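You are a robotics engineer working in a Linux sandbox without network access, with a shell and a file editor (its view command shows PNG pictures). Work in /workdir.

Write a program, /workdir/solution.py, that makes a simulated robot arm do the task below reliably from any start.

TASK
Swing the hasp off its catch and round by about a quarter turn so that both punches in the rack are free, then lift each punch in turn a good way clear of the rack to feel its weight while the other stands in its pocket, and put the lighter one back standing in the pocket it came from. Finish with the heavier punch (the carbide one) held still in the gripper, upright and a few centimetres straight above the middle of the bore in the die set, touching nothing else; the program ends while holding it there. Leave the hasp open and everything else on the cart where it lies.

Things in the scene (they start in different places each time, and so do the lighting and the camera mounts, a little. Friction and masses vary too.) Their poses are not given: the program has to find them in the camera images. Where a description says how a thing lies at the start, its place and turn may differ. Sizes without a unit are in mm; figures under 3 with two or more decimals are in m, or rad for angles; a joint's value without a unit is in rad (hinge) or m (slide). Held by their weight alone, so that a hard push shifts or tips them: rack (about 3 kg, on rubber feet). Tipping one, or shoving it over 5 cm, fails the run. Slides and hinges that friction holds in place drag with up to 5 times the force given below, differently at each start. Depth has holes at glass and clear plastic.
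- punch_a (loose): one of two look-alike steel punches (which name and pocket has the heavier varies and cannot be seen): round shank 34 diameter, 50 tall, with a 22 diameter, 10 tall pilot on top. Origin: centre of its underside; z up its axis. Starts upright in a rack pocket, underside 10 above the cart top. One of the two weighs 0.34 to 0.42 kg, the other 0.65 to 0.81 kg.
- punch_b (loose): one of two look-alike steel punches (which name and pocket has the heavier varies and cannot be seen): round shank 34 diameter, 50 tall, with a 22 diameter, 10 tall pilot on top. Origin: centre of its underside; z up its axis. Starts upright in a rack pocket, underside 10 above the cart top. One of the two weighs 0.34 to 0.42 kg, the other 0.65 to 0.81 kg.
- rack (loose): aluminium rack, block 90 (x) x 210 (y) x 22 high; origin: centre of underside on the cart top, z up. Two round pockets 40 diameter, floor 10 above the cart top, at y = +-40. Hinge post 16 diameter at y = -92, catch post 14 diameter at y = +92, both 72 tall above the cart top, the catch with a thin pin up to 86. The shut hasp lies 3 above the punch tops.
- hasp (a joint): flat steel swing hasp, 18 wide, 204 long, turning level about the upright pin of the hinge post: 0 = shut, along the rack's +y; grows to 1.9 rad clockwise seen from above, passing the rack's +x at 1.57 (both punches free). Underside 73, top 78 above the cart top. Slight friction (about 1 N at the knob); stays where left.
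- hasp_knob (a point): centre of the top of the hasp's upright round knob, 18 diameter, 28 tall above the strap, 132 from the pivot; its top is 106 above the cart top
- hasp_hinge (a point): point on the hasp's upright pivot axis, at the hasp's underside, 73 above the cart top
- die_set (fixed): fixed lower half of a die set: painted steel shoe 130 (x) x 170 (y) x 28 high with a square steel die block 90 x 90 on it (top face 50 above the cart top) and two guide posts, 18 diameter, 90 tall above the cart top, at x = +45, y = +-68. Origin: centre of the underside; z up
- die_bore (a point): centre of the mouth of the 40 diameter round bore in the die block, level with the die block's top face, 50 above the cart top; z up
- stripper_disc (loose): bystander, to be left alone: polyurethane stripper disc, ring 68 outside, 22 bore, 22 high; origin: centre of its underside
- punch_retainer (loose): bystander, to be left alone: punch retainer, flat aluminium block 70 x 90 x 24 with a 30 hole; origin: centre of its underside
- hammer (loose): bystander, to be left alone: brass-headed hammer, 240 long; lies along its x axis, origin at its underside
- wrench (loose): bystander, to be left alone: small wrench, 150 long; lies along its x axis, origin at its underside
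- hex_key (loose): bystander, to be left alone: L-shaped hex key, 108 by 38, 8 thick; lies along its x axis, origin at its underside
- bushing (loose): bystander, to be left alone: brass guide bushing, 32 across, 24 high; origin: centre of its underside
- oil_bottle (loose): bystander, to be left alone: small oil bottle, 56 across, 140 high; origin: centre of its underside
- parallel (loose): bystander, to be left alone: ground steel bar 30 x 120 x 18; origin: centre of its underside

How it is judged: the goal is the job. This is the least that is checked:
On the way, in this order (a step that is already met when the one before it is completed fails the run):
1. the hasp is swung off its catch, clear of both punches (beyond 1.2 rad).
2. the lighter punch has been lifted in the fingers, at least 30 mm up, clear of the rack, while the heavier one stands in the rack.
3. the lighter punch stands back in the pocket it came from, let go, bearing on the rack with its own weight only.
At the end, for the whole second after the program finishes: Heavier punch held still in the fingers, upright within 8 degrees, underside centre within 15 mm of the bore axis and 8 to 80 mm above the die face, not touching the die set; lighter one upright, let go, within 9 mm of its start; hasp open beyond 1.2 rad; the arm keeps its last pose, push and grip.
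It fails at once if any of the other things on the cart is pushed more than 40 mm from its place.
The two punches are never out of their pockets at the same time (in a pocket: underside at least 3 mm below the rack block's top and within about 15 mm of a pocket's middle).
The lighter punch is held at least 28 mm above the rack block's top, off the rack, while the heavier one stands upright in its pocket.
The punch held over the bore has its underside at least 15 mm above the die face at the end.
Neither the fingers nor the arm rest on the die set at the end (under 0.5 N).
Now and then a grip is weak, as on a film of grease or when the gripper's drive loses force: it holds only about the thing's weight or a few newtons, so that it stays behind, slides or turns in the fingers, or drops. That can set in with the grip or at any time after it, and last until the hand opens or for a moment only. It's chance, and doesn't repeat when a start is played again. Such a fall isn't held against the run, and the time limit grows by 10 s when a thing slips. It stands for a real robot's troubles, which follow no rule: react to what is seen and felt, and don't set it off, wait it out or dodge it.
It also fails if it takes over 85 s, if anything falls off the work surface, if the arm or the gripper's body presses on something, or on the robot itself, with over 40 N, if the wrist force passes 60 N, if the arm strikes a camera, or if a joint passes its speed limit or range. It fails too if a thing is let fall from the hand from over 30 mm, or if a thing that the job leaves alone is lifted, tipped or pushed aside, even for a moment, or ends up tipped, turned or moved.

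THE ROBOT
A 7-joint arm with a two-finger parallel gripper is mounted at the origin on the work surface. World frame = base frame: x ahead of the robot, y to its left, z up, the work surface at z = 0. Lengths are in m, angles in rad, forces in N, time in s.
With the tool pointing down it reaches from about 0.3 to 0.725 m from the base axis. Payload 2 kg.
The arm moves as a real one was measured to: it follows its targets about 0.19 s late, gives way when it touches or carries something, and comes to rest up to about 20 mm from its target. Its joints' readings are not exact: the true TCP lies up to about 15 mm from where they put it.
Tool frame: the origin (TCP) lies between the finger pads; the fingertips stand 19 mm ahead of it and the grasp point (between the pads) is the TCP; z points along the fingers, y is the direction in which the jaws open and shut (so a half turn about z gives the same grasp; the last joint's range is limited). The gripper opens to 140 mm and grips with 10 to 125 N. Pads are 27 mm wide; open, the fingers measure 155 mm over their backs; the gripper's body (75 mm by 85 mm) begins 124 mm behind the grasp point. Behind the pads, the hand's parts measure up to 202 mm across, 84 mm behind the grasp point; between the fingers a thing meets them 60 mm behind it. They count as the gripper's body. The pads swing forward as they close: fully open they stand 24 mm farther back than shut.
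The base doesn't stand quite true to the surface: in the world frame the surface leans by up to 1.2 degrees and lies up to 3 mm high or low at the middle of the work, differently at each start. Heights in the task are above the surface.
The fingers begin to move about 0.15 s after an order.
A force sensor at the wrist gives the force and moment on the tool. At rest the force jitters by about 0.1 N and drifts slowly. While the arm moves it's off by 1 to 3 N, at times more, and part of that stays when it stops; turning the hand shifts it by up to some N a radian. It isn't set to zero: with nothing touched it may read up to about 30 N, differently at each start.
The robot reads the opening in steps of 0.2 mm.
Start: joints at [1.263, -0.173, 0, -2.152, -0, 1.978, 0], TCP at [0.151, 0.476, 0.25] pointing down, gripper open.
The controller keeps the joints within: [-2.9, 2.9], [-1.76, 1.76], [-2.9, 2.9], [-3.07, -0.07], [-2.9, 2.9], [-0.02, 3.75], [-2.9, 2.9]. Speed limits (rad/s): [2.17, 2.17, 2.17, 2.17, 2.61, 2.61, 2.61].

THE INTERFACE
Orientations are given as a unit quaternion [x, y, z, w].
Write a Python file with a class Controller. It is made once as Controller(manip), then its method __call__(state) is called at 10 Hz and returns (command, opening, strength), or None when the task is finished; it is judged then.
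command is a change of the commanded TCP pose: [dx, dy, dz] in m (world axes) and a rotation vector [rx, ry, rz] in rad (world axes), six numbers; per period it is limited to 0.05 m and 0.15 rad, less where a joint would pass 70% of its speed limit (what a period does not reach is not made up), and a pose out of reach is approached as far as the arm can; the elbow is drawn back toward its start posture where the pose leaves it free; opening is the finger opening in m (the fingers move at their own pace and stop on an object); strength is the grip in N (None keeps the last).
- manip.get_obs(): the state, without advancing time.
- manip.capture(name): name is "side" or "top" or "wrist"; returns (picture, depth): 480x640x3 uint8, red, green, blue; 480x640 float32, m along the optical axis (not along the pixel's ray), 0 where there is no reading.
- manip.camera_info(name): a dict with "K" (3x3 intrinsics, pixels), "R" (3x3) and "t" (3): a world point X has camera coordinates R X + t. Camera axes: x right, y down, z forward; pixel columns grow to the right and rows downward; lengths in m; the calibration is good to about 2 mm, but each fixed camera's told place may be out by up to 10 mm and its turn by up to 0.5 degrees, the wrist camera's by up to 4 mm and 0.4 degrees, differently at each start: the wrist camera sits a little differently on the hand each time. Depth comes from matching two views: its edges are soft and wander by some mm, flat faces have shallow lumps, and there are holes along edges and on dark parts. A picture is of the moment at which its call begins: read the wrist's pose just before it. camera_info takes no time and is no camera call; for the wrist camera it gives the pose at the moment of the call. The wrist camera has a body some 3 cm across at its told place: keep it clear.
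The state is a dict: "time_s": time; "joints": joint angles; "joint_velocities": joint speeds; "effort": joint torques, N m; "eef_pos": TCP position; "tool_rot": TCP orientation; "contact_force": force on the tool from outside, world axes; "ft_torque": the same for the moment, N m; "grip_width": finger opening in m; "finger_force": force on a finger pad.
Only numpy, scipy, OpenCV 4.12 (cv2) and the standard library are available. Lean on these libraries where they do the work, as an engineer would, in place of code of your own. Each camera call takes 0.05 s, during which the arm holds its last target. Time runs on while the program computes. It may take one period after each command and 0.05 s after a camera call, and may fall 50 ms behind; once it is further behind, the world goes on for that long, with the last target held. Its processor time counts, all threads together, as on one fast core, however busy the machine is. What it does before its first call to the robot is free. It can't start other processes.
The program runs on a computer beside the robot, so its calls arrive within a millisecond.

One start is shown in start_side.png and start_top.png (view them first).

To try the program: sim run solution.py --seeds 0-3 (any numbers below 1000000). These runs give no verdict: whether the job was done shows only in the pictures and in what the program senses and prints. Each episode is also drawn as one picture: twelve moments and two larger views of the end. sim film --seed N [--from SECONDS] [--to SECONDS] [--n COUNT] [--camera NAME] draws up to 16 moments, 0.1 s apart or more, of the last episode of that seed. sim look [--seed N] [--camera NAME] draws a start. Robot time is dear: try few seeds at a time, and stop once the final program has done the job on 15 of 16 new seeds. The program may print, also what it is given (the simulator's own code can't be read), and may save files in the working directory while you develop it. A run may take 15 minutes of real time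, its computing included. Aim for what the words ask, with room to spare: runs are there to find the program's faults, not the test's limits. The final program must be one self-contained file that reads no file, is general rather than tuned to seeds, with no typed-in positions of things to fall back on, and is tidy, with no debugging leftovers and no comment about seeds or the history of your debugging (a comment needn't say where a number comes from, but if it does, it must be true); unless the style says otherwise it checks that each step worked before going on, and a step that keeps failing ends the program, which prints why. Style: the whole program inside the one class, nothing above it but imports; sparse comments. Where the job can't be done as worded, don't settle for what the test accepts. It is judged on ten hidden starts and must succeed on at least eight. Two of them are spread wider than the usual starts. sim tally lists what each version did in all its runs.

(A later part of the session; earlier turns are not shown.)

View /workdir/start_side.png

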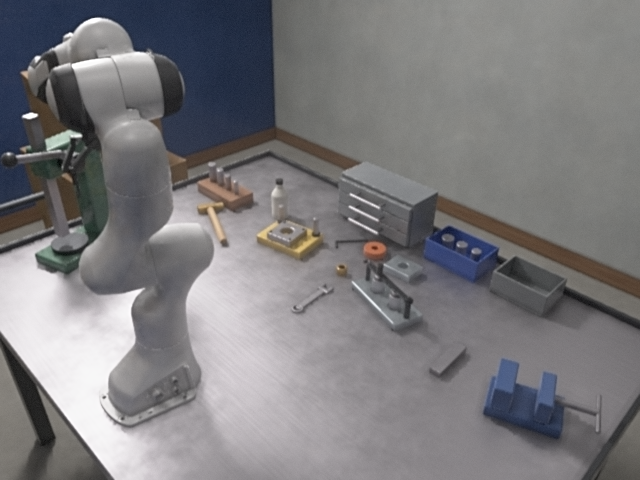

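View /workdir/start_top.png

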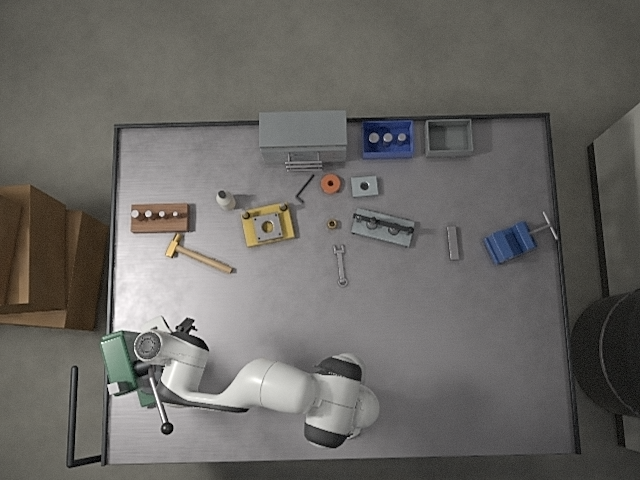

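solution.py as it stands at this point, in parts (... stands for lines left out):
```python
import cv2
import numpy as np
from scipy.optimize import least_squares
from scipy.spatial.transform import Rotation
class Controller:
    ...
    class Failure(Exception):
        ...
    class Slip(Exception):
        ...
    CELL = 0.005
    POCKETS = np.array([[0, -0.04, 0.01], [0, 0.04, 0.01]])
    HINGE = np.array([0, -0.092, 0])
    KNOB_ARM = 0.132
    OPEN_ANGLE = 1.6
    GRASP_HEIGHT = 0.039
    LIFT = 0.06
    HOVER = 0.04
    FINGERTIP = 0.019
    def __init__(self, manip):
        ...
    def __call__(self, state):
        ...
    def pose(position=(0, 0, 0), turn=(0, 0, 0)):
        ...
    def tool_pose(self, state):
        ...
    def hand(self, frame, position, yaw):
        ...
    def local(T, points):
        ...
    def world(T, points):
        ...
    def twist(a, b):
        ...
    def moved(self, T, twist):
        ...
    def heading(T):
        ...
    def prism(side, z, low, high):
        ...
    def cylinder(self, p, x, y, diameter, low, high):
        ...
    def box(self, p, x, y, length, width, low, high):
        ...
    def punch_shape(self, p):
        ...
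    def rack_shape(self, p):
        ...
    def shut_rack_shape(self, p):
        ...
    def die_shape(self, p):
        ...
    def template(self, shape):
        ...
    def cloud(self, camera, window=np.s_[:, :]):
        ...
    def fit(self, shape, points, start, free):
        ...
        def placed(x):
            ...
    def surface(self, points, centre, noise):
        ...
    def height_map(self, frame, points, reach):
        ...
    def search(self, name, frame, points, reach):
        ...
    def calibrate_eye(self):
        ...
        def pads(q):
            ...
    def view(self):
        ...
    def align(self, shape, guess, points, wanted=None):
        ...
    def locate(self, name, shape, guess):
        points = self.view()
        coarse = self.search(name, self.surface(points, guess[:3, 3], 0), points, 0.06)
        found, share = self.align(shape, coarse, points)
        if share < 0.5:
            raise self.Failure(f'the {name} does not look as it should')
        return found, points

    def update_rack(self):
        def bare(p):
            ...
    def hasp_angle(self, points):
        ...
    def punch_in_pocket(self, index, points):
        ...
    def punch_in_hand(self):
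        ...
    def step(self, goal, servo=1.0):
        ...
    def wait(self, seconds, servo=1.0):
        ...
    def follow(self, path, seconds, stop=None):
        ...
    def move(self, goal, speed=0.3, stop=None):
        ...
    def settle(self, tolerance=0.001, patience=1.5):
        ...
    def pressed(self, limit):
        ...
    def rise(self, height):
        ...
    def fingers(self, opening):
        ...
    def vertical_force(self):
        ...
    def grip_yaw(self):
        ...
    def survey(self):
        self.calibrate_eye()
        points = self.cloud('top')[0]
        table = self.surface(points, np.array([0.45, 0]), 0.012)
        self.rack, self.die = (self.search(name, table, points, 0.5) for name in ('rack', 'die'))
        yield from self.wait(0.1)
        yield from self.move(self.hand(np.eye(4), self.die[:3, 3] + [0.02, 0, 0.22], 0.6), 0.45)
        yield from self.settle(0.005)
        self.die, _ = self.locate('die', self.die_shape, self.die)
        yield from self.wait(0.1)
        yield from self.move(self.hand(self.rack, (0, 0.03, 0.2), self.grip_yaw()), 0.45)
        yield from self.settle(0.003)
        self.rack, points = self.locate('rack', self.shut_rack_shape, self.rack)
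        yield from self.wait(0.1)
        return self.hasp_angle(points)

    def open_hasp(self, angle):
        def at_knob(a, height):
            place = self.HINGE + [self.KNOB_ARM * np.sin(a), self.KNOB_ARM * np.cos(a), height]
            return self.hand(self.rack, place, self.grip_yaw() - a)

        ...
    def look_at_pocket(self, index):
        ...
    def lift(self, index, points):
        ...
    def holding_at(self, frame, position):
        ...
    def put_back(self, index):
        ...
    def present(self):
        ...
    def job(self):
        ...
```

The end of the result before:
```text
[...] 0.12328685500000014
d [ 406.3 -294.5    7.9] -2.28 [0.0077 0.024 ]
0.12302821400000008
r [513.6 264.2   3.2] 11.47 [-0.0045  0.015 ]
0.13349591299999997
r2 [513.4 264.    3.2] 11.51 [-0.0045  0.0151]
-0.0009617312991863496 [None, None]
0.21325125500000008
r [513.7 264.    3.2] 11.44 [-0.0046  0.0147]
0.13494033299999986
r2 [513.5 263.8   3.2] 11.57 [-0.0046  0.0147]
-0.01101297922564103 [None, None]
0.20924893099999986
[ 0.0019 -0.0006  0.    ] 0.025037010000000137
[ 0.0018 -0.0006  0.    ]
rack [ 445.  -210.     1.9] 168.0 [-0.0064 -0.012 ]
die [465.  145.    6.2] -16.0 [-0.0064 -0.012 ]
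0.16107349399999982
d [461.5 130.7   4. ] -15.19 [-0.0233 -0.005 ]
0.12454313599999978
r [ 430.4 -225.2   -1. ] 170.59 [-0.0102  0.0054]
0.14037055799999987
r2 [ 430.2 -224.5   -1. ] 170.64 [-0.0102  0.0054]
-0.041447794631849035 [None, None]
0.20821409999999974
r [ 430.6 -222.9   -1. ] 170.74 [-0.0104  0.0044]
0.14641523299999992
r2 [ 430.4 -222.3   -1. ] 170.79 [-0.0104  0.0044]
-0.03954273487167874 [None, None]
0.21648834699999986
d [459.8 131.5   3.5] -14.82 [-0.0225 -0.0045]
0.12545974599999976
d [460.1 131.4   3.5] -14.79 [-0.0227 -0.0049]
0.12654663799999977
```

```bash
cd /workdir; python3 - <<'E'
s=open('solution.py').read()
s=s.replace("points, 0.06)","points, 0.08)")
s=s.replace("""        self.rack, points = self.locate('rack', self.shut_rack_shape, self.rack)
""","""        self.rack, points = self.locate('rack', self.shut_rack_shape, self.rack)
        p = self.local(self.rack, points.reshape(-1, 3))
        knob = p[(abs(p[:, 2] - 0.103) < 0.008) & (abs(p[:, 0]) < 0.025) & (abs(p[:, 1]) < 0.06)]
        if len(knob) < 50:
            raise self.Failure('cannot see the knob of the hasp')
        if np.median(knob[:, 1]) < 0:
            self.rack = self.rack @ self.pose(turn=(0, 0, np.pi))
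        self.update_rack()
""")
open('solution.py','w').write(s)
E
cat > dev_tail.py <<'E'

Base=Controller
import pickle,os,time
class Rec:
    def __init__(s,m): s.m=m; s.caps=[]
    def get_obs(s): s.o=s.m.get_obs(); return s.o
    def camera_info(s,n): s.i=s.m.camera_info(n); return s.i
    def capture(s,n):
        a,d=s.m.capture(n); s.caps.append((n,s.o,s.i,a,d)); return a,d
class Controller(Base):
    def __init__(s,m):
        super().__init__(Rec(m)); s.log=[]
    def __call__(s,st):
        try: r=super().__call__(st)
        except Exception:
            import traceback; traceback.print_exc(); print(traceback.format_exc()); r=None
        g=s.steps; names=[]
        while g is not None and hasattr(g,'gi_code'): names.append(g.gi_code.co_name); g=g.gi_yieldfrom
        s.log.append((st,s.goal,s.opening,'/'.join(names[1:-1]),s.held))
        if r is None:
            f='d/run_%03d.pkl'%len(os.listdir('d')); print(f,'end',round(s.now,1))
            c=s.manip.caps
            pickle.dump((s.log,c,dict(rack=s.rack,die=s.die,eye=s.eye_offset)),open(f,'wb'))
        return r
    def punch_in_hand(s,*a):
        h=super().punch_in_hand(*a)
        if VERB: print('  %.1f hand'%s.now,None if h is None else (np.round(h[:3,3]*1e3,1),np.round(np.degrees(h[:2,2]),1)))
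        return h
    def punch_in_pocket(s,i,p):
        h=super().punch_in_pocket(i,p)
        if VERB: print('  %.1f pocket'%s.now,i,None if h is None else np.round(s.local(s.rack,h[:3,3])*1e3,1),'rack',np.round(s.rack[:3,3]*1e3,1),round(np.degrees(s.heading(s.rack)),1))
        return h
    def hasp_angle(s,p):
        h=super().hasp_angle(p); print('  %.1f hasp %.3f'%(s.now,h)); return h
VERB=1
E
cat > lg.py <<'E'
import pickle,sys,numpy as np
from solution import Controller as C
np.set_printoptions(linewidth=220,precision=1,suppress=True,floatmode='fixed')
log,caps,e=pickle.load(open('d/run_%03d.pkl'%int(sys.argv[1]),'rb'))
a,b=map(float,sys.argv[2:4]); c=C.__new__(C); f0=log[0][0]['contact_force']
for st,g,op,n,h in log:
    if a<=st['time_s']<=b:
        T=c.tool_pose(st); w=c.twist(g,T)
        print('%.2f'%st['time_s'],c.local(e['rack'],T[:3,3])*1e3,'e',w[:3]*1e3,'%.1f'%np.degrees(np.linalg.norm(w[3:])),'F',st['contact_force']-f0,'w%.1f %.0f'%(st['grip_width']*1e3,st['finger_force']),n)
E
cat solution.py dev_tail.py > dev.py; sim run dev.py --seeds 1-2
```

```text
seed 1: ran (35.72 s, 0.32 s of it while the program computed)
  peaks (forces smoothed over 0.04 s; joint_speed as a share of its limit): {'wrist_N': 7.56, 'joint_speed': 0.42}
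  printed:
      8.1 hasp 0.023
      17.1 hasp 1.557
      17.1 pocket 0 [  0.2 -39.8  10.5] rack [514.4 264.6   3.4] 11.6
      22.5 hand (array([ 1.1,  3.1, 40.7]), array([-0.3, -1.9]))
      28.9 pocket 1 [ 0.1 40.3 10.5] rack [516.2 265.8   4.6] 11.4
      34.4 hand None
    Stopped at 34.4 s: lost
    d/run_003.pkl end 34.4
seed 2: ran (38.58 s, 0.28 s of it while the program computed)
  peaks (forces smoothed over 0.04 s; joint_speed as a share of its limit): {'wrist_N': 8.57, 'joint_speed': 0.59}
  printed:
      6.3 hasp 0.042
      15.4 hasp 1.590
      15.4 pocket 0 [  0.2 -39.9  10.3] rack [ 426.8 -222.1   -2.5] -8.9
      19.6 hand (array([ 0.5,  3.9, 39.1]), array([-0. , -2.7]))
      26.6 pocket 1 [ 0.1 40.6 10.3] rack [ 429.4 -222.    -0.9] -8.9
      31.0 hand (array([-0.9,  3.5, 39. ]), array([ 0.3, -2.5]))
    3.4840590439647343 7.226142344607371
      34.7 hand (array([-0.9,  3.5, 39. ]), array([ 0.3, -2.7]))
    d/run_002.pkl end 37.3
seed 1 drawn, picture: /workdir/pics/film_4_1.png
seed 2 drawn, picture: /workdir/pics/film_4_2.png
2 run
```

View /workdir/pics/film_4_2.png

```bash
cd /workdir; python3 lg.py 3 8 35
```

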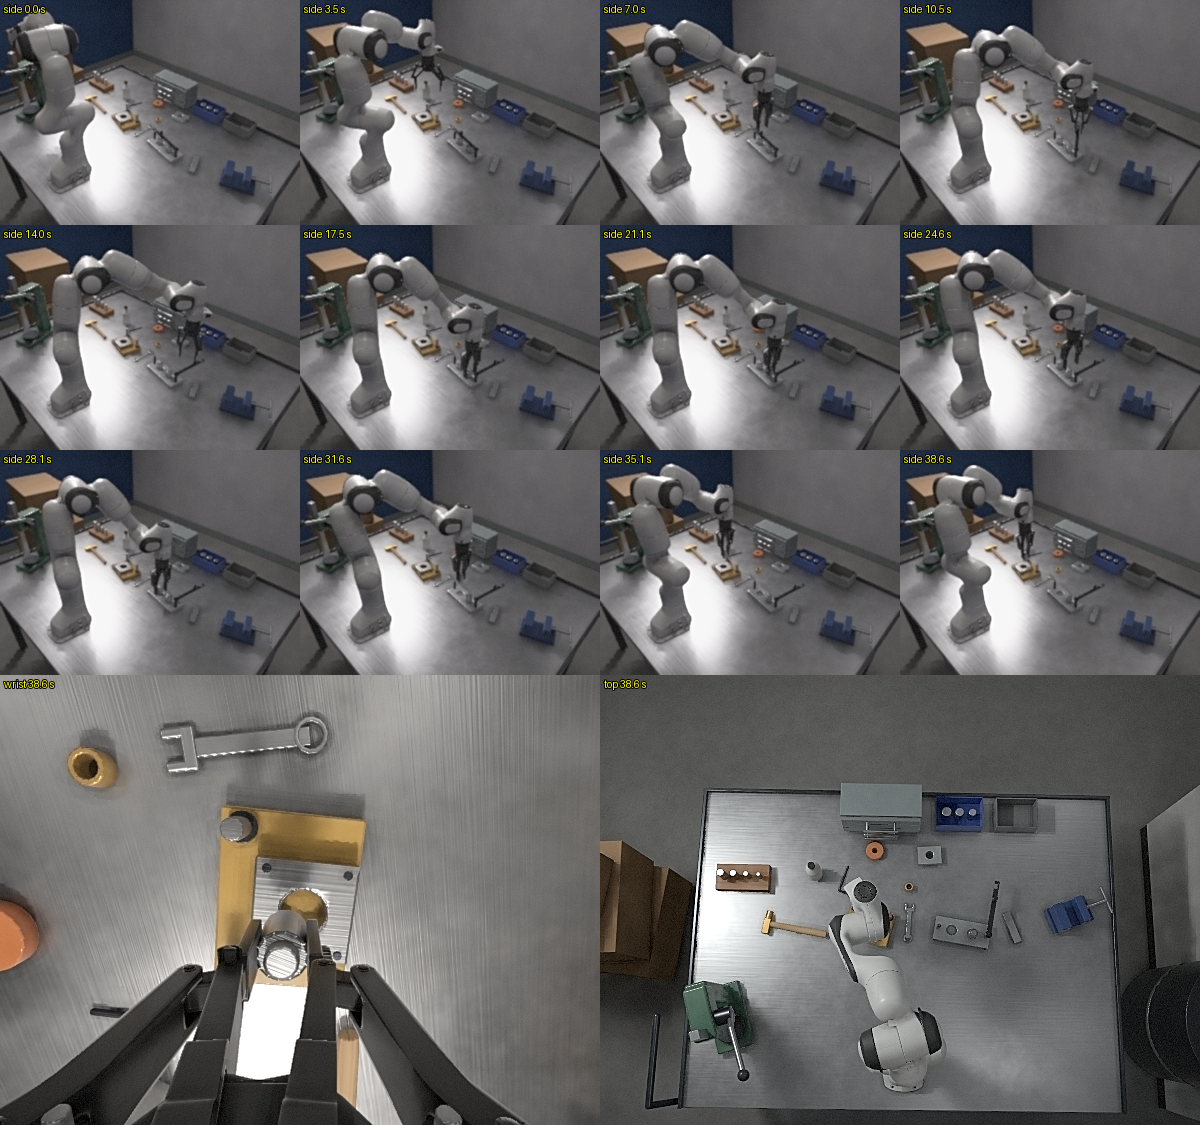

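```text
8.07 [ -9.7  53.3 194.8] e [-6.3 -3.3  5.6] 1.0 F [0.2 0.6 0.1] w140.0 0 open_hasp/move/follow
8.17 [-10.2  53.1 194.5] e [-9.4  0.2 17.2] 1.3 F [0.6 0.2 0.4] w140.0 0 open_hasp/move/follow
8.27 [ -9.9  52.9 193.4] e [-12.4   4.8  30.8] 1.8 F [-0.1  0.5  0.3] w130.1 0 open_hasp/move/follow
8.37 [ -8.2  51.4 188.9] e [-13.4   7.9  39.9] 2.1 F [-0.3  0.6  1.3] w105.1 0 open_hasp/move/follow
8.47 [ -5.9  47.9 179.5] e [-12.2   7.4  38.6] 2.1 F [ 0.3  0.5 -0.0] w80.1 0 open_hasp/move/follow
8.57 [ -3.4  43.5 165.9] e [-9.0  3.8 25.8] 1.7 F [ 0.1  0.5 -0.6] w55.2 0 open_hasp/move/follow
8.67 [ -1.4  39.9 151.9] e [-6.1  0.5 11.9] 1.3 F [-0.4  0.4 -1.2] w49.9 0 open_hasp/settle
8.77 [  0.1  38.1 142.0] e [-4.3 -1.0  2.0] 1.1 F [ 0.7  0.1 -1.1] w49.9 0 open_hasp/settle
8.87 [  1.6  38.3 137.7] e [-2.9 -0.6 -2.3] 0.9 F [ 0.0 -0.0 -0.3] w49.9 0 open_hasp/settle
8.97 [  2.4  38.9 137.0] e [-2.2  0.1 -3.1] 0.7 F [-0.1  0.1 -0.2] w49.9 0 open_hasp/settle
9.07 [  3.0  39.5 137.1] e [-1.7  0.8 -2.9] 0.4 F [0.1 0.4 0.1] w49.9 0 open_hasp/settle
9.17 [  3.4  39.6 137.3] e [-1.3  1.1 -2.7] 0.2 F [0.0 0.1 0.0] w49.9 0 open_hasp/settle
9.27 [  4.2  39.2 137.9] e [-0.4  0.8 -2.2] 0.1 F [ 0.1  0.5 -0.1] w49.9 0 open_hasp/settle
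9.37 [  5.4  38.6 138.7] e [0.8 0.5 0.8] 0.2 F [0.1 0.1 0.1] w49.9 0 open_hasp/move/follow
9.47 [  6.5  38.1 139.5] e [2.0 0.2 7.1] 0.3 F [ 0.1  0.5 -0.0] w49.9 0 open_hasp/move/follow
9.57 [  6.9  37.6 139.7] e [ 2.4 -0.1 14.7] 0.3 F [0.3 0.3 0.1] w49.9 0 open_hasp/move/follow
9.67 [  7.0  37.3 139.6] e [ 2.5 -0.3 22.5] 0.3 F [0.5 0.3 0.4] w49.9 0 open_hasp/move/follow
9.77 [  6.7  37.6 137.7] e [ 2.1 -0.0 27.7] 0.3 F [0.3 0.4 1.3] w49.9 0 open_hasp/move/follow
9.87 [  6.4  38.1 132.3] e [ 1.7  0.5 27.0] 0.3 F [0.7 0.2 0.8] w49.9 0 open_hasp/move/follow
9.97 [  5.6  38.6 123.9] e [ 0.9  0.6 19.9] 0.3 F [-0.2  0.3 -0.7] w49.9 0 open_hasp/move/follow
10.07 [  4.5  38.7 114.7] e [-0.2  0.5 10.7] 0.3 F [ 1.0  0.4 -0.3] w49.9 0 open_hasp/fingers/wait
10.17 [  3.6  38.6 107.3] e [-1.0  0.2  3.3] 0.4 F [0.2 0.6 0.3] w49.9 0 open_hasp/fingers/wait
10.27 [  3.2  38.4 103.5] e [-1.3 -0.1 -0.5] 0.4 F [ 0.7 -0.0 -0.3] w40.2 0 open_hasp/fingers/wait
10.37 [  3.4  38.3 102.8] e [-1.1 -0.2 -1.2] 0.4 F [0.3 0.1 0.2] w24.2 0 open_hasp/fingers/wait
10.47 [  3.7  38.3 102.9] e [-1.6 -0.2 -1.1] 0.7 F [0.4 0.3 0.1] w24.0 0 open_hasp/follow
10.57 [  3.8  38.3 102.9] e [-3.7 -0.6 -1.1] 1.6 F [ 0.3  0.4 -0.1] w24.0 0 open_hasp/follow
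10.67 [  4.1  38.1 103.0] e [-7.0 -1.2 -1.1] 3.1 F [0.2 0.5 0.2] w24.0 0 open_hasp/follow
10.77 [  4.6  37.2 103.0] e [-11.1  -2.5  -1.1] 5.2 F [ 0.0  0.5 -0.2] w24.0 0 open_hasp/follow
10.87 [  5.4  35.8 103.1] e [-16.1  -4.2  -1.0] 7.1 F [-2.8  2.0  0.2] w24.0 1 open_hasp/follow
10.97 [  5.6  35.7 103.2] e [-22.9  -4.4  -1.0] 8.8 F [-4.2  0.3  1.2] w24.0 2 open_hasp/follow
11.07 [  7.1  35.3 103.2] e [-29.3  -4.2  -1.0] 10.2 F [-5.3  0.0  0.3] w24.0 2 open_hasp/follow
11.17 [ 11.2  34.8 103.2] e [-33.8  -2.9  -1.1] 11.4 F [-4.8 -0.2 -0.6] w24.0 2 open_hasp/follow
11.27 [ 18.2  33.8 103.1] e [-36.1  -0.9  -1.2] 12.3 F [-4.2 -0.2 -0.8] w24.0 2 open_hasp/follow
11.37 [ 27.1  32.0 103.0] e [-36.7   1.5  -1.4] 13.1 F [-3.9  0.3 -0.2] w24.0 2 open_hasp/follow
11.47 [ 37.4  29.2 102.8] e [-36.0   4.1  -1.5] 13.7 F [-3.7 -0.9 -2.1] w24.0 2 open_hasp/follow
11.57 [ 48.1  25.2 102.6] e [-34.6   6.6  -1.8] 14.2 F [-4.9 -1.4 -1.5] w24.0 2 open_hasp/follow
11.67 [ 58.6  20.2 102.4] e [-33.1   8.9  -2.0] 14.5 F [-5.9 -2.8 -1.7] w24.0 2 open_hasp/follow
11.77 [ 68.5  14.4 102.2] e [-31.6  11.1  -2.2] 14.8 F [-5.0 -2.1 -0.8] w24.0 2 open_hasp/follow
11.87 [ 77.7   8.5 102.2] e [-30.2  13.9  -2.2] 15.0 F [-6.4 -1.9 -0.4] w24.0 2 open_hasp/follow
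11.97 [ 86.9   3.4 102.7] e [-28.4  18.1  -1.8] 15.0 F [-4.6 -2.9 -1.3] w24.0 2 open_hasp/follow
12.07 [ 96.0  -0.9 103.4] e [-26.0  23.6  -1.1] 14.8 F [-5.0 -0.1 -2.1] w24.0 2 open_hasp/follow
12.17 [104.5  -5.4 104.3] e [-23.3  29.1  -0.3] 14.6 F [-5.4  0.9 -2.1] w24.0 2 open_hasp/follow
12.27 [112.1 -11.1 104.9] e [-20.3  33.3   0.3] 14.2 F [-5.4  1.4 -2.0] w24.0 2 open_hasp/follow
12.37 [118.7 -18.8 105.1] e [-17.0  35.2   0.5] 13.6 F [-5.7  0.3 -1.7] w24.0 2 open_hasp/follow
12.47 [124.1 -28.3 105.0] e [-13.5  34.9   0.4] 12.9 F [-5.9  1.7 -0.4] w24.0 2 open_hasp/follow
12.57 [128.6 -38.4 104.9] e [-10.1  33.2   0.3] 12.0 F [-4.8  1.8 -0.4] w24.0 2 open_hasp/follow
12.67 [132.1 -48.3 104.7] e [-7.0 30.8  0.2] 11.0 F [-3.9  2.0 -0.2] w24.0 2 open_hasp/follow
12.77 [134.5 -57.4 104.6] e [-4.5 28.2  0.1] 9.8 F [-4.4  2.0 -1.0] w24.0 2 open_hasp/follow
12.87 [136.1 -65.5 104.5] e [-2.5 25.3  0.0] 8.4 F [-1.8  3.5 -2.9] w24.0 2 open_hasp/follow
12.97 [137.2 -72.7 104.4] e [-0.8 22.0 -0.0] 7.0 F [-1.4  4.4 -2.4] w24.0 2 open_hasp/follow
13.07 [137.9 -79.2 104.3] e [ 0.8 18.0 -0.1] 5.3 F [-1.8  4.2 -3.2] w24.0 2 open_hasp/follow
13.17 [138.6 -84.7 104.3] e [ 2.4 13.5 -0.1] 3.6 F [-3.1  4.3 -2.2] w24.0 2 open_hasp/follow
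13.27 [138.9 -89.5 104.1] e [ 3.7  8.9 -0.2] 2.0 F [-3.1  4.1 -1.7] w24.0 2 open_hasp/wait
13.37 [139.2 -93.3 104.0] e [ 4.7  5.2 -0.3] 1.0 F [-4.3  3.3 -0.3] w24.0 2 open_hasp/wait
13.47 [139.3 -95.4 103.9] e [ 5.3  3.1 -0.4] 0.5 F [-4.8  2.7 -0.1] w24.0 2 open_hasp/wait
13.57 [139.4 -96.0 103.9] e [ 5.4  2.5 -0.4] 0.3 F [-4.4  3.0  0.2] w24.0 2 open_hasp/fingers/wait
13.67 [139.4 -96.0 103.8] e [ 5.4  2.5 -0.5] 0.2 F [-3.3  2.9  0.6] w24.0 2 open_hasp/fingers/wait
13.77 [139.7 -97.3 103.9] e [ 6.0  1.4 -0.4] 0.3 F [0.1 0.8 0.1] w33.9 0 open_hasp/fingers/wait
13.87 [ 140.2 -102.0  104.1] e [ 7.4 -3.1 -0.1] 0.5 F [ 0.0  0.1 -0.2] w45.0 0 open_hasp/fingers/wait
13.97 [ 140.4 -105.4  104.2] e [ 8.3 -6.5 -5.2] 0.6 F [-0.5  0.1 -0.1] w45.0 0 open_hasp/rise/move/follow
14.07 [ 140.5 -106.2  104.2] e [  8.7  -7.3 -17.6] 0.6 F [-0.4 -0.1 -0.0] w45.0 0 open_hasp/rise/move/follow
14.17 [ 140.7 -105.3  105.3] e [  8.8  -6.5 -31.5] 0.6 F [-0.0 -0.1  0.3] w45.0 0 open_hasp/rise/move/follow
14.27 [ 142.2 -102.9  110.0] e [  9.9  -4.0 -39.5] 0.8 F [-0.5 -0.5 -0.4] w45.0 0 open_hasp/rise/move/follow
14.37 [143.2 -99.8 120.0] e [ 10.2  -0.7 -35.2] 1.1 F [-0.7  0.1 -0.3] w45.0 0 open_hasp/rise/move/follow
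14.47 [142.3 -96.8 133.9] e [  8.6   2.2 -21.4] 1.2 F [-0.6  2.0 -0.5] w45.0 0 open_hasp/rise/move/follow
14.57 [140.5 -94.7 147.3] e [ 7.4  3.8 -7.8] 1.4 F [-0.9  1.0  0.2] w45.0 0 open_hasp/look_at_pocket/move/follow
14.67 [138.1 -94.1 156.0] e [7.7 3.3 1.2] 2.8 F [-0.3  0.2  1.1] w45.0 0 open_hasp/look_at_pocket/move/follow
14.77 [135.9 -94.7 159.2] e [10.4  1.4  4.9] 5.5 F [-0.3  0.2  0.3] w55.0 0 open_hasp/look_at_pocket/move/follow
14.87 [134.4 -95.4 158.9] e [15.0 -0.8  5.3] 9.1 F [-0.5 -0.2  0.7] w74.7 0 open_hasp/look_at_pocket/move/follow
14.97 [132.1 -95.2 156.7] e [20.1 -2.6  3.9] 12.2 F [-0.2 -0.4  0.7] w75.1 0 open_hasp/look_at_pocket/move/follow
15.07 [127.0 -94.1 153.4] e [23.3 -4.2  1.6] 14.9 F [0.2 0.0 0.6] w75.1 0 open_hasp/look_at_pocket/move/follow
15.17 [119.7 -92.3 150.8] e [25.0 -5.7  0.0] 17.1 F [-0.1 -0.4 -0.7] w75.1 0 open_hasp/look_at_pocket/move/follow
15.27 [111.5 -89.6 149.5] e [26.3 -6.8 -0.2] 18.8 F [-0.4  1.2 -0.3] w75.1 0 open_hasp/look_at_pocket/move/follow
15.37 [103.8 -85.9 149.6] e [28.3 -6.8  1.0] 20.1 F [ 0.8 -1.2 -0.1] w75.1 0 open_hasp/look_at_pocket/move/follow
15.47 [ 95.9 -81.7 150.3] e [30.2 -6.3  2.8] 20.9 F [-0.6 -0.5 -0.2] w75.1 0 open_hasp/look_at_pocket/move/follow
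15.57 [ 87.6 -77.0 151.0] e [31.6 -5.4  4.6] 21.3 F [-0.5  0.3 -0.3] w75.1 0 open_hasp/look_at_pocket/move/follow
15.67 [ 78.7 -72.3 151.2] e [32.2 -4.7  6.0] 21.4 F [-0.8  0.7 -0.9] w75.1 0 open_hasp/look_at_pocket/move/follow
15.77 [ 69.2 -67.9 150.6] e [31.9 -4.3  6.5] 21.0 F [ 0.2  1.2 -1.9] w75.1 0 open_hasp/look_at_pocket/move/follow
15.87 [ 59.2 -64.1 149.2] e [30.6 -4.4  6.0] 20.2 F [-0.6 -0.6  0.3] w75.1 0 open_hasp/look_at_pocket/move/follow
15.97 [ 48.9 -60.8 147.1] e [28.3 -4.9  4.9] 19.0 F [-0.1 -0.6  1.1] w75.1 0 open_hasp/look_at_pocket/move/follow
16.07 [ 38.9 -57.7 144.9] e [25.2 -5.4  3.4] 17.4 F [-0.7 -0.7 -1.6] w75.1 0 open_hasp/look_at_pocket/move/follow
16.17 [ 29.4 -54.9 142.8] e [21.4 -5.7  2.0] 15.4 F [-0.6  1.7  0.4] w75.1 0 open_hasp/look_at_pocket/move/follow
16.27 [ 20.9 -52.1 141.3] e [17.1 -5.6  1.0] 13.0 F [ 0.3  1.6 -0.6] w75.1 0 open_hasp/look_at_pocket/move/follow
16.37 [ 13.6 -49.5 140.5] e [12.4 -5.1  0.4] 10.1 F [-0.4  0.3 -0.3] w75.1 0 open_hasp/look_at_pocket/move/follow
16.47 [  7.9 -47.4 140.3] e [ 7.4 -4.4  0.3] 6.9 F [-0.3  0.4 -1.2] w75.1 0 open_hasp/look_at_pocket/move/follow
16.57 [  4.0 -45.9 140.7] e [ 3.2 -3.7  0.6] 3.9 F [-0.6  0.4 -0.4] w75.1 0 open_hasp/look_at_pocket/settle
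16.67 [  1.8 -45.2 141.2] e [ 0.9 -3.4  1.1] 2.0 F [-0.1 -0.0  0.2] w75.1 0 open_hasp/look_at_pocket/settle
16.77 [  1.1 -44.9 141.6] e [ 0.2 -3.3  1.5] 1.1 F [0.1 0.1 0.2] w75.1 0 open_hasp/look_at_pocket/settle
16.87 [  1.2 -44.4 141.7] e [ 0.1 -2.7  1.6] 0.5 F [ 0.4  0.2 -0.1] w75.1 0 open_hasp/look_at_pocket/settle
16.97 [  1.0 -43.3 141.6] e [-0.2 -1.7  1.5] 0.3 F [ 0.1 -0.1  0.6] w75.1 0 open_hasp/look_at_pocket/settle
17.07 [  0.7 -41.9 141.4] e [-0.8 -0.4  1.3] 0.3 F [-0.1  0.3 -0.2] w75.1 0 lift/wait
17.22 [  0.1 -40.0 141.2] e [-1.7  1.3  3.4] 0.5 F [ 0.2  0.7 -0.1] w75.1 0 lift/move/follow
17.32 [ -0.1 -39.4 141.1] e [-1.8  1.9  9.5] 0.6 F [ 0.3  0.4 -0.0] w75.1 0 lift/move/follow
17.42 [ -0.1 -39.4 140.6] e [-1.5  1.9 18.4] 0.6 F [ 0.2  0.5 -0.0] w65.1 0 lift/move/follow
17.52 [ -0.3 -40.1 138.6] e [-1.2  1.2 27.9] 0.6 F [0.6 0.5 0.4] w60.1 0 lift/move/follow
17.62 [ -0.4 -41.3 133.5] e [-0.7 -0.0 35.4] 0.6 F [-0.2  0.7  0.4] w60.1 0 lift/move/follow
17.72 [ -0.5 -42.4 124.5] e [-0.1 -1.2 39.4] 0.5 F [0.9 1.3 0.3] w60.1 0 lift/move/follow
17.82 [ -0.5 -43.2 112.5] e [ 0.4 -2.1 39.6] 0.5 F [ 0.4  0.5 -0.6] w60.1 0 lift/move/follow
17.92 [ -0.6 -43.4  98.6] e [ 0.8 -2.3 36.5] 0.4 F [ 0.8  0.7 -0.1] w60.1 0 lift/move/follow
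18.02 [ -0.7 -42.8  84.6] e [ 0.9 -1.9 30.6] 0.4 F [ 0.2  0.6 -0.1] w60.1 0 lift/move/follow
18.12 [ -0.8 -41.8  71.7] e [ 0.8 -1.0 22.4] 0.5 F [1.0 0.1 0.1] w60.1 0 lift/move/follow
18.22 [ -1.0 -40.7  60.9] e [ 0.6 -0.1 12.5] 0.7 F [0.6 0.1 0.2] w60.1 0 lift/move/follow
18.32 [ -0.8 -39.8  53.6] e [0.6 0.9 5.1] 0.8 F [ 0.8  0.7 -0.9] w60.1 0 lift/settle
18.42 [ -0.7 -39.2  49.8] e [0.6 1.4 1.4] 0.8 F [ 0.2  0.2 -0.4] w60.1 0 lift/settle
18.52 [ -0.4 -39.2  49.3] e [0.9 1.4 0.9] 0.8 F [-0.0  0.4  0.6] w60.1 0 lift/settle
18.62 [  0.2 -39.4  49.4] e [1.5 1.3 1.0] 0.6 F [ 0.3  0.5 -0.1] w60.1 0 lift/settle
18.72 [  0.5 -39.9  49.5] e [1.9 1.0 1.1] 0.5 F [0.3 0.0 0.0] w60.1 0 lift/settle
18.82 [  0.7 -40.4  49.4] e [2.2 0.5 1.0] 0.4 F [0.3 0.1 0.0] w60.1 0 lift/settle
18.92 [  0.5 -40.8  48.9] e [2.1 0.1 0.4] 0.2 F [ 0.3 -0.0  0.1] w60.1 0 lift/settle
19.02 [ -0.1 -41.1  48.0] e [ 1.6 -0.3 -0.4] 0.2 F [ 0.3 -0.0  0.1] w60.1 0 lift/settle
19.12 [ -0.8 -41.1  47.1] e [ 0.9 -0.5 -1.3] 0.1 F [ 0.1 -0.2 -0.3] w60.1 0 lift/settle
19.22 [ -1.5 -40.9  46.4] e [ 0.2 -0.4 -2.0] 0.1 F [ 0.3 -0.0  0.2] w60.1 0 lift/settle
19.32 [ -1.8 -40.6  46.1] e [-0.2 -0.3 -2.3] 0.2 F [ 0.6  0.0 -0.0] w60.1 0 lift/settle
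19.42 [ -1.9 -40.4  46.1] e [-0.3 -0.0 -2.3] 0.2 F [ 0.5  0.1 -0.1] w60.1 0 lift/settle
19.52 [ -1.9 -40.3  46.2] e [-0.3  0.0 -2.3] 0.2 F [ 0.4  0.1 -0.0] w60.1 0 lift/settle
19.62 [ -1.7 -40.4  46.5] e [-0.1 -0.0 -2.0] 0.2 F [ 0.2  0.2 -0.0] w60.1 0 lift/settle
19.72 [ -1.4 -40.6  47.2] e [ 0.3 -0.1 -1.3] 0.2 F [-0.1  0.1  0.1] w60.1 0 lift/settle
19.82 [ -0.8 -40.8  48.1] e [ 0.8 -0.2 -0.3] 0.2 F [ 0.4 -0.1 -0.1] w60.1 0 lift/vertical_force/wait
19.92 [ -0.3 -40.9  49.0] e [ 1.3 -0.2  0.6] 0.3 F [ 0.3 -0.0  0.1] w60.1 0 lift/vertical_force/wait
20.02 [  0.0 -41.0  49.6] e [ 1.7 -0.2  1.2] 0.4 F [ 0.1  0.1 -0.1] w60.1 0 lift/vertical_force/wait
20.12 [  0.1 -41.0  49.8] e [ 1.7 -0.2  1.4] 0.4 F [ 0.1  0.2 -0.1] w60.1 0 lift/vertical_force/wait
20.22 [  0.1 -41.0  49.8] e [ 1.7 -0.2  1.4] 0.4 F [ 0.1  0.3 -0.1] w60.1 0 lift/vertical_force/wait
20.32 [  0.1 -41.0  49.8] e [ 1.8 -0.3  1.4] 0.4 F [ 0.1  0.1 -0.3] w60.1 0 lift/fingers/wait
20.42 [  0.1 -41.1  49.8] e [ 1.8 -0.3  1.4] 0.4 F [ 0.3  0.3 -0.4] w60.1 0 lift/fingers/wait
20.52 [  0.2 -41.2  49.8] e [ 1.9 -0.4  1.4] 0.4 F [ 0.1  0.2 -0.3] w50.1 0 lift/fingers/wait
20.62 [ -0.2 -41.3  50.5] e [ 1.5 -0.5  2.1] 0.4 F [-1.6 -0.6 -2.4] w30.8 60 lift/fingers/wait
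20.72 [ -0.9 -41.3  50.2] e [ 0.9 -0.7 -0.2] 0.4 F [0.5 0.1 0.2] w30.8 60 lift/move/follow
20.82 [ -0.9 -41.3  50.3] e [ 0.9 -0.8 -5.7] 0.4 F [ 0.3  0.0 -0.5] w30.8 60 lift/move/follow
20.92 [ -0.9 -41.3  50.3] e [  0.9  -0.9 -13.7] 0.5 F [ 0.2 -0.0 -0.7] w30.8 60 lift/move/follow
21.02 [ -0.8 -41.3  50.4] e [  1.0  -0.9 -23.0] 0.5 F [ 0.2 -0.2 -3.1] w30.8 60 lift/move/follow
21.12 [ -0.5 -41.1  51.0] e [  1.3  -0.8 -32.4] 0.5 F [ 0.1  0.1 -4.2] w30.8 60 lift/move/follow
21.22 [ -0.4 -40.9  54.5] e [  1.5  -0.7 -38.4] 0.6 F [-0.0  0.2 -4.8] w30.8 60 lift/move/follow
21.32 [ -1.3 -41.2  61.7] e [  0.6  -1.2 -39.1] 0.6 F [-0.3 -0.1 -4.7] w30.8 60 lift/move/follow
21.42 [ -2.1 -41.6  72.7] e [ -0.2  -1.7 -33.7] 0.6 F [ 0.2  0.5 -3.5] w30.8 60 lift/move/follow
21.52 [ -2.3 -41.8  85.5] e [ -0.3  -1.9 -22.9] 0.7 F [-0.3  0.6 -4.1] w30.8 60 lift/move/follow
21.62 [ -2.1 -42.0  97.6] e [ -0.3  -1.9 -10.8] 0.8 F [-0.5 -0.3 -3.2] w30.8 60 lift/wait
21.72 [ -2.1 -41.6 106.6] e [-0.3 -1.5 -1.8] 0.8 F [ 0.2 -0.0 -1.6] w30.8 60 lift/wait
21.82 [ -2.3 -41.1 111.3] e [-0.7 -0.9  2.9] 0.7 F [ 0.4  0.5 -2.3] w30.8 60 lift/wait
21.92 [ -2.7 -40.6 112.4] e [-1.2 -0.5  3.9] 0.6 F [-0.1  0.4 -3.0] w30.8 60 lift/wait
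22.02 [ -3.5 -40.3 112.2] e [-2.0 -0.4  3.7] 0.5 F [-0.0  0.4 -3.8] w30.8 60 lift/vertical_force/wait
22.12 [ -3.9 -40.1 112.1] e [-2.5 -0.3  3.7] 0.4 F [ 0.3  0.5 -3.8] w30.8 60 lift/vertical_force/wait
22.22 [ -4.1 -40.2 112.0] e [-2.6 -0.4  3.6] 0.4 F [ 0.2  0.3 -3.5] w30.8 60 lift/vertical_force/wait
22.32 [ -4.1 -40.2 112.1] e [-2.6 -0.4  3.6] 0.5 F [ 0.3  0.1 -3.6] w30.8 60 lift/vertical_force/wait
22.42 [ -4.1 -40.3 112.0] e [-2.6 -0.5  3.6] 0.5 F [ 0.2  0.3 -3.6] w30.8 60 lift/vertical_force/wait
22.52 [ -4.1 -40.3 112.0] e [-2.6 -0.5  3.6] 0.5 F [ 0.2  0.2 -3.6] w30.8 60 put_back/wait
22.72 [ -4.1 -40.2 112.0] e [-2.5 -0.4  6.5] 0.5 F [ 0.1  0.3 -3.6] w30.8 60 put_back/move/follow
22.82 [ -4.1 -40.3 112.0] e [-2.1 -0.2 13.8] 0.8 F [ 0.3  0.3 -3.2] w30.8 60 put_back/move/follow
22.92 [ -4.5 -40.4 110.9] e [-1.9 -0.1 22.3] 1.1 F [ 0.7  0.5 -2.9] w30.8 60 put_back/move/follow
23.02 [ -5.9 -40.9 107.2] e [-2.7 -0.5 28.2] 1.2 F [ 0.4  0.8 -2.7] w30.8 60 put_back/move/follow
23.12 [ -8.2 -41.4 100.1] e [-4.4 -1.4 28.8] 0.9 F [-0.4  0.5 -4.2] w30.8 60 put_back/move/follow
23.22 [-10.3 -41.8  90.6] e [-6.1 -2.1 22.6] 0.6 F [ 1.2 -0.1 -3.2] w30.8 60 put_back/move/follow
23.32 [-10.4 -41.6  80.4] e [-6.2 -2.0 12.4] 0.8 F [-0.4  0.3 -3.1] w30.8 60 put_back/move/follow
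23.42 [ -9.0 -41.0  71.7] e [-4.9 -1.3  3.7] 0.9 F [ 0.1  0.7 -4.2] w30.8 60 put_back/settle
23.52 [ -6.8 -40.3  66.4] e [-2.8 -0.2 -1.6] 0.9 F [ 0.6  0.2 -4.7] w30.8 60 put_back/settle
23.62 [ -4.2 -39.6  64.8] e [-0.4  1.0 -3.2] 0.8 F [ 0.4  0.2 -3.8] w30.8 60 put_back/settle
23.72 [ -1.9 -39.2  65.7] e [ 1.8  1.9 -2.3] 0.5 F [-0.0  0.0 -3.9] w30.8 60 put_back/settle
23.82 [ -0.0 -38.9  67.1] e [ 3.5  2.5 -0.9] 0.3 F [ 0.5 -0.2 -3.4] w30.8 60 put_back/settle
23.92 [  1.0 -39.1  67.7] e [ 4.6  2.6 -0.3] 0.2 F [ 0.3  0.1 -3.5] w30.8 60 put_back/settle
24.02 [  1.2 -39.5  67.7] e [ 4.9  2.2 -0.3] 0.2 F [ 0.3  0.6 -3.8] w30.8 60 put_back/settle
24.12 [  1.3 -39.9  67.7] e [ 5.0  1.9 -0.3] 0.2 F [ 0.2  0.2 -3.8] w30.8 60 put_back/settle
24.22 [  1.4 -40.2  67.7] e [ 5.2  1.6 -0.3] 0.2 F [ 0.1  0.5 -3.5] w30.8 60 put_back/settle
24.32 [  1.5 -40.4  67.7] e [ 5.3  1.4 -0.2] 0.2 F [ 0.2  0.1 -3.6] w30.8 60 put_back/settle
24.42 [  1.3 -40.6  67.4] e [ 5.2  1.2 -0.6] 0.2 F [ 0.2  0.4 -3.6] w30.8 60 put_back/settle
24.52 [  0.7 -40.7  66.8] e [ 4.6  1.0 -1.1] 0.2 F [ 0.6  0.6 -4.0] w30.8 60 put_back/settle
24.62 [ -0.4 -40.9  66.4] e [ 3.6  0.5 -1.5] 0.2 F [ 0.3  0.5 -4.0] w30.8 60 put_back/settle
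24.72 [ -1.8 -41.2  66.5] e [ 2.2 -0.1 -1.5] 0.2 F [ 0.3  0.7 -3.7] w30.8 60 put_back/settle
24.82 [ -3.2 -41.5  67.0] e [ 0.9 -0.6 -1.0] 0.1 F [ 0.2  0.5 -3.7] w30.8 60 put_back/settle
24.92 [ -4.5 -41.8  67.8] e [-0.2 -1.2  0.1] 0.1 F [ 0.2  0.4 -3.7] w30.8 60 put_back/move/follow
25.02 [ -5.3 -42.0  68.8] e [-1.1 -1.5  1.8] 0.1 F [ 0.5  0.0 -3.6] w30.8 60 put_back/move/follow
25.12 [ -5.8 -41.9  69.4] e [-1.6 -1.5  3.7] 0.1 F [ 0.5  0.2 -3.3] w30.8 60 put_back/move/follow
25.22 [ -5.9 -41.5  69.4] e [-1.7 -1.1  5.3] 0.1 F [ 0.7  0.6 -3.4] w30.8 60 put_back/move/follow
25.32 [ -6.0 -41.1  69.0] e [-1.9 -0.7  6.7] 0.1 F [ 0.6  0.5 -3.3] w30.8 60 put_back/move/follow
25.42 [ -6.2 -40.8  68.4] e [-2.1 -0.4  8.2] 0.2 F [ 0.1  0.6 -3.3] w30.8 60 put_back/move/follow
25.52 [ -6.5 -40.6  67.6] e [-2.5 -0.3  9.5] 0.2 F [ 0.2  0.5 -3.9] w30.8 60 put_back/move/follow
25.62 [ -6.7 -40.6  66.5] e [-2.7 -0.4 10.6] 0.3 F [ 0.4  0.5 -3.5] w30.8 60 put_back/move/follow
25.72 [ -6.6 -40.6  64.6] e [-2.7 -0.3 10.9] 0.3 F [ 0.5  0.1 -3.6] w30.8 60 put_back/move/follow
25.82 [ -6.3 -40.4  61.7] e [-2.3 -0.1 10.0] 0.3 F [-0.1  0.8 -3.1] w30.8 60 put_back/move/follow
25.92 [ -4.8 -40.5  58.8] e [-0.8  0.1  9.0] 0.4 F [ 1.0  0.4 -3.0] w30.8 60 put_back/move/follow
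26.02 [ -5.0 -40.9  55.0] e [-0.9 -0.3  6.8] 0.3 F [ 0.5 -0.0 -3.0] w30.8 60 put_back/move/follow
26.12 [ -5.1 -41.1  51.0] e [-1.0 -0.5  4.0] 0.2 F [ 0.6 -0.2 -4.0] w30.8 60 put_back/move/follow
26.22 [ -4.3 -40.9  50.5] e [-0.3 -0.2  3.4] 0.3 F [-0.4  0.4  1.7] w30.8 60 put_back/wait
26.32 [ -4.3 -40.8  50.5] e [-0.3 -0.1  3.4] 0.3 F [-0.4  0.3  0.9] w30.8 60 put_back/wait
26.42 [ -4.3 -40.9  50.4] e [-0.3 -0.1  3.4] 0.3 F [-0.6  0.2  0.7] w30.8 60 put_back/fingers/wait
26.52 [ -4.3 -40.8  50.5] e [-0.3 -0.1  3.4] 0.3 F [-0.4  0.3  0.8] w30.8 60 put_back/fingers/wait
26.62 [ -4.4 -40.8  50.2] e [-0.3 -0.1  3.1] 0.3 F [ 0.2  0.6 -0.5] w40.8 0 put_back/fingers/wait
26.72 [ -4.0 -40.8  50.1] e [ 0.1 -0.0  3.1] 0.4 F [0.0 0.4 0.1] w59.7 0 put_back/fingers/wait
26.82 [ -3.8 -40.7  50.2] e [ 0.3  0.1 -2.2] 0.4 F [0.2 0.2 0.0] w60.1 0 put_back/rise/move/follow
26.92 [ -3.7 -40.7  50.2] e [  0.4  -0.0 -15.1] 0.4 F [0.1 0.3 0.1] w60.1 0 put_back/rise/move/follow
27.02 [ -3.0 -40.6  50.7] e [  1.1   0.1 -31.0] 0.5 F [ 0.0  0.4 -0.1] w60.1 0 put_back/rise/move/follow
27.12 [  0.2 -39.9  53.2] e [  4.2   1.3 -43.9] 0.8 F [-0.3 -0.3 -0.1] w60.1 0 put_back/rise/move/follow
27.22 [  3.6 -39.3  59.9] e [  7.4   2.4 -47.4] 1.0 F [ 0.6  0.3 -0.5] w60.1 0 put_back/rise/move/follow
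27.32 [  5.2 -39.3  71.8] e [  8.9   2.9 -37.3] 1.0 F [0.6 0.2 0.4] w60.1 0 put_back/rise/move/follow
27.42 [  5.5 -39.6  86.6] e [ 10.1  -2.2 -24.4] 0.8 F [0.6 0.5 1.2] w60.1 0 look_at_pocket/move/follow
27.52 [  4.4 -40.0  99.4] e [ 11.3 -15.5 -16.2] 0.6 F [ 0.5 -0.3  1.6] w60.1 0 look_at_pocket/move/follow
27.62 [  2.1 -39.5 107.6] e [ 12.1 -32.4 -14.3] 0.2 F [0.6 0.0 1.3] w70.0 0 look_at_pocket/move/follow
27.72 [ -0.3 -34.9 112.7] e [ 12.1 -46.4 -15.8] 0.6 F [ 0.2 -0.4 -0.0] w75.1 0 look_at_pocket/move/follow
27.82 [ -2.6 -24.4 117.3] e [ 10.6 -52.1 -17.0] 1.0 F [-0.3 -1.1  0.7] w75.1 0 look_at_pocket/move/follow
27.92 [ -4.6  -7.6 122.7] e [  7.1 -45.7 -15.4] 1.1 F [-0.3 -0.4 -0.0] w75.1 0 look_at_pocket/move/follow
28.02 [ -6.2  11.8 128.5] e [  1.9 -28.7 -10.4] 1.0 F [0.7 1.2 0.5] w75.1 0 look_at_pocket/move/follow
28.12 [ -7.7  28.7 133.9] e [ -2.9 -12.5  -5.1] 0.9 F [0.7 1.9 0.7] w75.1 0 look_at_pocket/settle
28.22 [ -8.5  38.6 137.9] e [-5.6 -2.8 -1.2] 0.8 F [-0.1  2.3  0.5] w75.1 0 look_at_pocket/settle
28.32 [ -8.1  40.9 140.0] e [-5.7 -0.5  0.8] 0.6 F [0.5 0.2 0.2] w75.1 0 look_at_pocket/settle
28.42 [ -7.3  40.2 141.0] e [-4.8 -1.0  1.9] 0.5 F [ 0.4 -0.1  0.1] w75.1 0 look_at_pocket/settle
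28.52 [ -6.5  39.4 141.8] e [-3.8 -1.6  2.7] 0.4 F [ 0.6 -0.1  0.6] w75.1 0 look_at_pocket/settle
28.62 [ -5.4  38.9 141.9] e [-2.7 -1.9  2.8] 0.4 F [0.1 0.1 0.0] w75.1 0 look_at_pocket/settle
28.72 [ -4.3  39.0 141.3] e [-1.6 -1.6  2.2] 0.4 F [0.2 0.2 0.1] w75.1 0 look_at_pocket/settle
28.82 [ -3.2  39.5 140.1] e [-0.7 -0.9  1.1] 0.4 F [ 0.5  0.4 -0.1] w75.1 0 look_at_pocket/settle
28.92 [ -2.2  39.8 138.9] e [ 0.3 -0.4 -0.2] 0.4 F [ 0.2  0.3 -0.1] w75.1 0 lift/wait
29.07 [ -1.0  40.3 137.3] e [1.3 0.3 0.6] 0.5 F [ 0.7  0.6 -0.3] w75.1 0 lift/move/follow
29.17 [ -0.6  40.5 136.9] e [1.5 0.6 6.6] 0.5 F [ 0.6  0.7 -0.0] w75.1 0 lift/move/follow
29.27 [ -0.7  40.8 136.5] e [ 1.0  0.9 15.7] 0.5 F [ 0.5  0.4 -0.1] w65.1 0 lift/move/follow
29.37 [ -1.3  41.2 135.3] e [-0.0  1.2 26.0] 0.5 F [0.3 0.8 0.5] w60.1 0 lift/move/follow
29.47 [ -2.6  41.4 131.6] e [-1.8  1.1 35.1] 0.8 F [0.3 0.8 0.6] w60.1 0 lift/move/follow
29.57 [ -3.5  41.4 124.8] e [-3.1  0.9 41.2] 1.1 F [1.2 0.4 0.4] w60.1 0 lift/move/follow
29.67 [ -3.2  41.5 114.4] e [-3.2  0.9 42.8] 1.2 F [1.6 0.6 0.5] w60.1 0 lift/move/follow
29.77 [ -2.7  41.1 100.9] e [-2.8  0.6 39.7] 1.1 F [-0.7  0.6  0.3] w60.1 0 lift/move/follow
29.87 [-2.0 40.4 86.2] e [-2.1 -0.0 32.6] 1.0 F [1.0 1.1 1.5] w60.1 0 lift/move/follow
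29.97 [-1.2 39.6 72.1] e [-1.3 -0.7 22.4] 0.9 F [ 1.2  0.9 -0.0] w60.1 0 lift/move/follow
30.07 [-0.6 39.2 60.3] e [-0.5 -1.1 10.9] 0.7 F [ 0.6  0.7 -0.0] w60.1 0 lift/move/follow
30.17 [-0.0 39.1 52.1] e [ 0.1 -1.1  2.6] 0.6 F [ 0.0  0.4 -1.1] w60.1 0 lift/settle
30.27 [ 0.5 39.6 48.4] e [ 0.6 -0.6 -1.1] 0.5 F [ 0.6  0.4 -0.6] w60.1 0 lift/settle
30.37 [ 1.2 40.5 48.2] e [ 1.1  0.4 -1.3] 0.3 F [0.8 0.6 0.4] w60.1 0 lift/settle
30.47 [ 1.8 41.5 48.4] e [ 1.5  1.5 -1.1] 0.2 F [ 0.7  0.6 -0.2] w60.1 0 lift/settle
30.57 [ 2.0 42.1 48.5] e [ 1.6  2.1 -0.9] 0.1 F [0.6 0.5 0.1] w60.1 0 lift/settle
30.67 [ 2.3 42.3 48.6] e [ 1.8  2.4 -0.8] 0.0 F [ 0.4  0.8 -0.0] w60.1 0 lift/settle
30.77 [ 2.4 42.0 48.6] e [ 2.0  2.1 -0.8] 0.0 F [ 0.0  0.7 -0.2] w60.1 0 lift/settle
30.87 [ 2.5 41.5 48.6] e [ 2.2  1.7 -0.9] 0.1 F [0.3 0.3 0.1] w60.1 0 lift/settle
30.97 [ 2.2 40.8 48.5] e [ 2.0  0.9 -1.0] 0.1 F [ 0.7  0.4 -0.2] w60.1 0 lift/settle
31.07 [ 1.5 40.1 48.6] e [ 1.5  0.1 -0.9] 0.1 F [ 0.5  0.4 -0.0] w60.1 0 lift/settle
31.17 [ 0.6 39.5 49.0] e [ 0.7 -0.6 -0.5] 0.2 F [0.3 0.4 0.0] w60.1 0 lift/settle
31.27 [-0.3 39.3 49.5] e [-0.1 -1.0  0.1] 0.1 F [0.5 0.4 0.2] w60.1 0 lift/settle
31.37 [-1.0 39.4 50.1] e [-0.8 -1.1  0.6] 0.1 F [0.2 0.4 0.3] w60.1 0 lift/settle
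31.47 [-1.4 39.6 50.5] e [-1.3 -1.0  1.0] 0.1 F [0.1 0.2 0.1] w60.1 0 lift/settle
31.57 [-1.5 39.9 50.6] e [-1.4 -0.6  1.2] 0.1 F [0.2 0.2 0.0] w60.1 0 lift/settle
31.67 [-1.4 40.1 50.7] e [-1.4 -0.5  1.2] 0.1 F [ 0.1  0.1 -0.1] w60.1 0 lift/vertical_force/wait
31.77 [-1.3 40.0 50.7] e [-1.3 -0.5  1.2] 0.1 F [0.2 0.1 0.0] w60.1 0 lift/vertical_force/wait
31.87 [-1.1 39.9 50.7] e [-1.1 -0.7  1.2] 0.1 F [0.1 0.2 0.2] w60.1 0 lift/vertical_force/wait
31.97 [-1.1 39.7 50.7] e [-1.0 -0.8  1.2] 0.2 F [0.1 0.4 0.1] w60.1 0 lift/vertical_force/wait
32.07 [-1.1 39.7 50.7] e [-1.0 -0.8  1.3] 0.2 F [0.1 0.3 0.0] w60.1 0 lift/vertical_force/wait
32.17 [-1.1 39.7 50.7] e [-1.0 -0.8  1.3] 0.2 F [0.1 0.4 0.1] w60.1 0 lift/fingers/wait
32.27 [-1.0 39.7 50.7] e [-1.0 -0.8  1.3] 0.2 F [-0.0  0.3  0.1] w60.1 0 lift/fingers/wait
32.37 [-1.0 39.6 50.7] e [-1.0 -0.8  1.2] 0.2 F [ 0.1  0.4 -0.1] w50.1 0 lift/fingers/wait
32.47 [-1.1 39.7 51.4] e [-1.1 -0.8  1.9] 0.2 F [ 0.7  1.4 -4.0] w30.8 60 lift/fingers/wait
32.57 [-1.5 39.8 51.2] e [-1.4 -0.8 -0.4] 0.2 F [-0.4  0.2  0.5] w30.8 61 lift/move/follow
32.67 [-1.5 39.8 51.1] e [-1.4 -0.9 -5.9] 0.2 F [-0.1  0.4  0.6] w30.8 61 lift/move/follow
32.77 [-1.5 39.8 51.1] e [ -1.4  -0.9 -13.9] 0.2 F [-0.2  0.7 -2.2] w31.6 41 lift/move/follow
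32.87 [-1.5 39.7 51.1] e [ -1.3  -1.0 -23.4] 0.2 F [ 0.3  0.8 -2.5] w31.8 38 lift/move/follow
32.97 [-1.2 39.9 51.8] e [ -0.9  -0.9 -32.6] 0.2 F [-1.3  0.1 -2.7] w31.8 37 lift/move/follow
33.07 [-0.5 40.1 54.9] e [ -0.2  -0.6 -39.0] 0.4 F [-1.2  0.2 -3.3] w31.8 35 lift/move/follow
33.17 [-0.1 40.0 62.2] e [  0.1  -0.6 -39.7] 0.4 F [-1.5  0.8 -3.0] w31.8 30 lift/move/follow
33.27 [ 0.7 40.1 73.7] e [  0.9  -0.4 -33.7] 0.5 F [ 0.7 -0.1 -1.7] w31.0 28 lift/move/follow
33.37 [ 1.7 40.0 87.5] e [  1.8  -0.2 -21.9] 0.6 F [-1.0 -0.1 -2.3] w17.6 36 lift/move/follow
33.47 [  3.4  40.4 102.1] e [ 3.3  0.7 -7.4] 0.9 F [1.2 0.6 0.6] w0.0 0 lift/wait
33.57 [  5.3  40.8 113.3] e [5.0 1.6 3.9] 1.2 F [-0.3  1.2  0.7] w0.0 0 lift/wait
33.67 [  5.0  40.5 118.3] e [4.7 1.3 8.8] 1.3 F [0.2 0.5 0.9] w0.0 0 lift/wait
33.77 [  3.8  40.0 118.5] e [3.6 0.5 9.0] 1.1 F [ 0.8  0.4 -0.5] w0.0 0 lift/wait
33.87 [  2.5  39.5 118.1] e [ 2.5 -0.2  8.7] 0.9 F [ 0.3  0.5 -0.0] w0.0 0 lift/vertical_force/wait
33.97 [  1.4  39.1 117.4] e [ 1.5 -0.8  8.0] 0.7 F [ 0.4 -0.0 -0.0] w0.0 0 lift/vertical_force/wait
34.07 [  0.6  38.9 116.4] e [ 0.8 -1.2  7.0] 0.6 F [ 0.5 -0.2 -0.1] w0.0 0 lift/vertical_force/wait
34.17 [  0.3  38.7 115.8] e [ 0.5 -1.4  6.3] 0.6 F [ 0.4  0.2 -0.2] w0.0 0 lift/vertical_force/wait
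34.27 [  0.2  38.7 115.6] e [ 0.5 -1.5  6.1] 0.6 F [0.3 0.3 0.0] w0.0 0 lift/vertical_force/wait
34.37 [  0.3  38.7 115.6] e [ 0.5 -1.5  6.1] 0.6 F [0.3 0.2 0.1] w0.0 0
```

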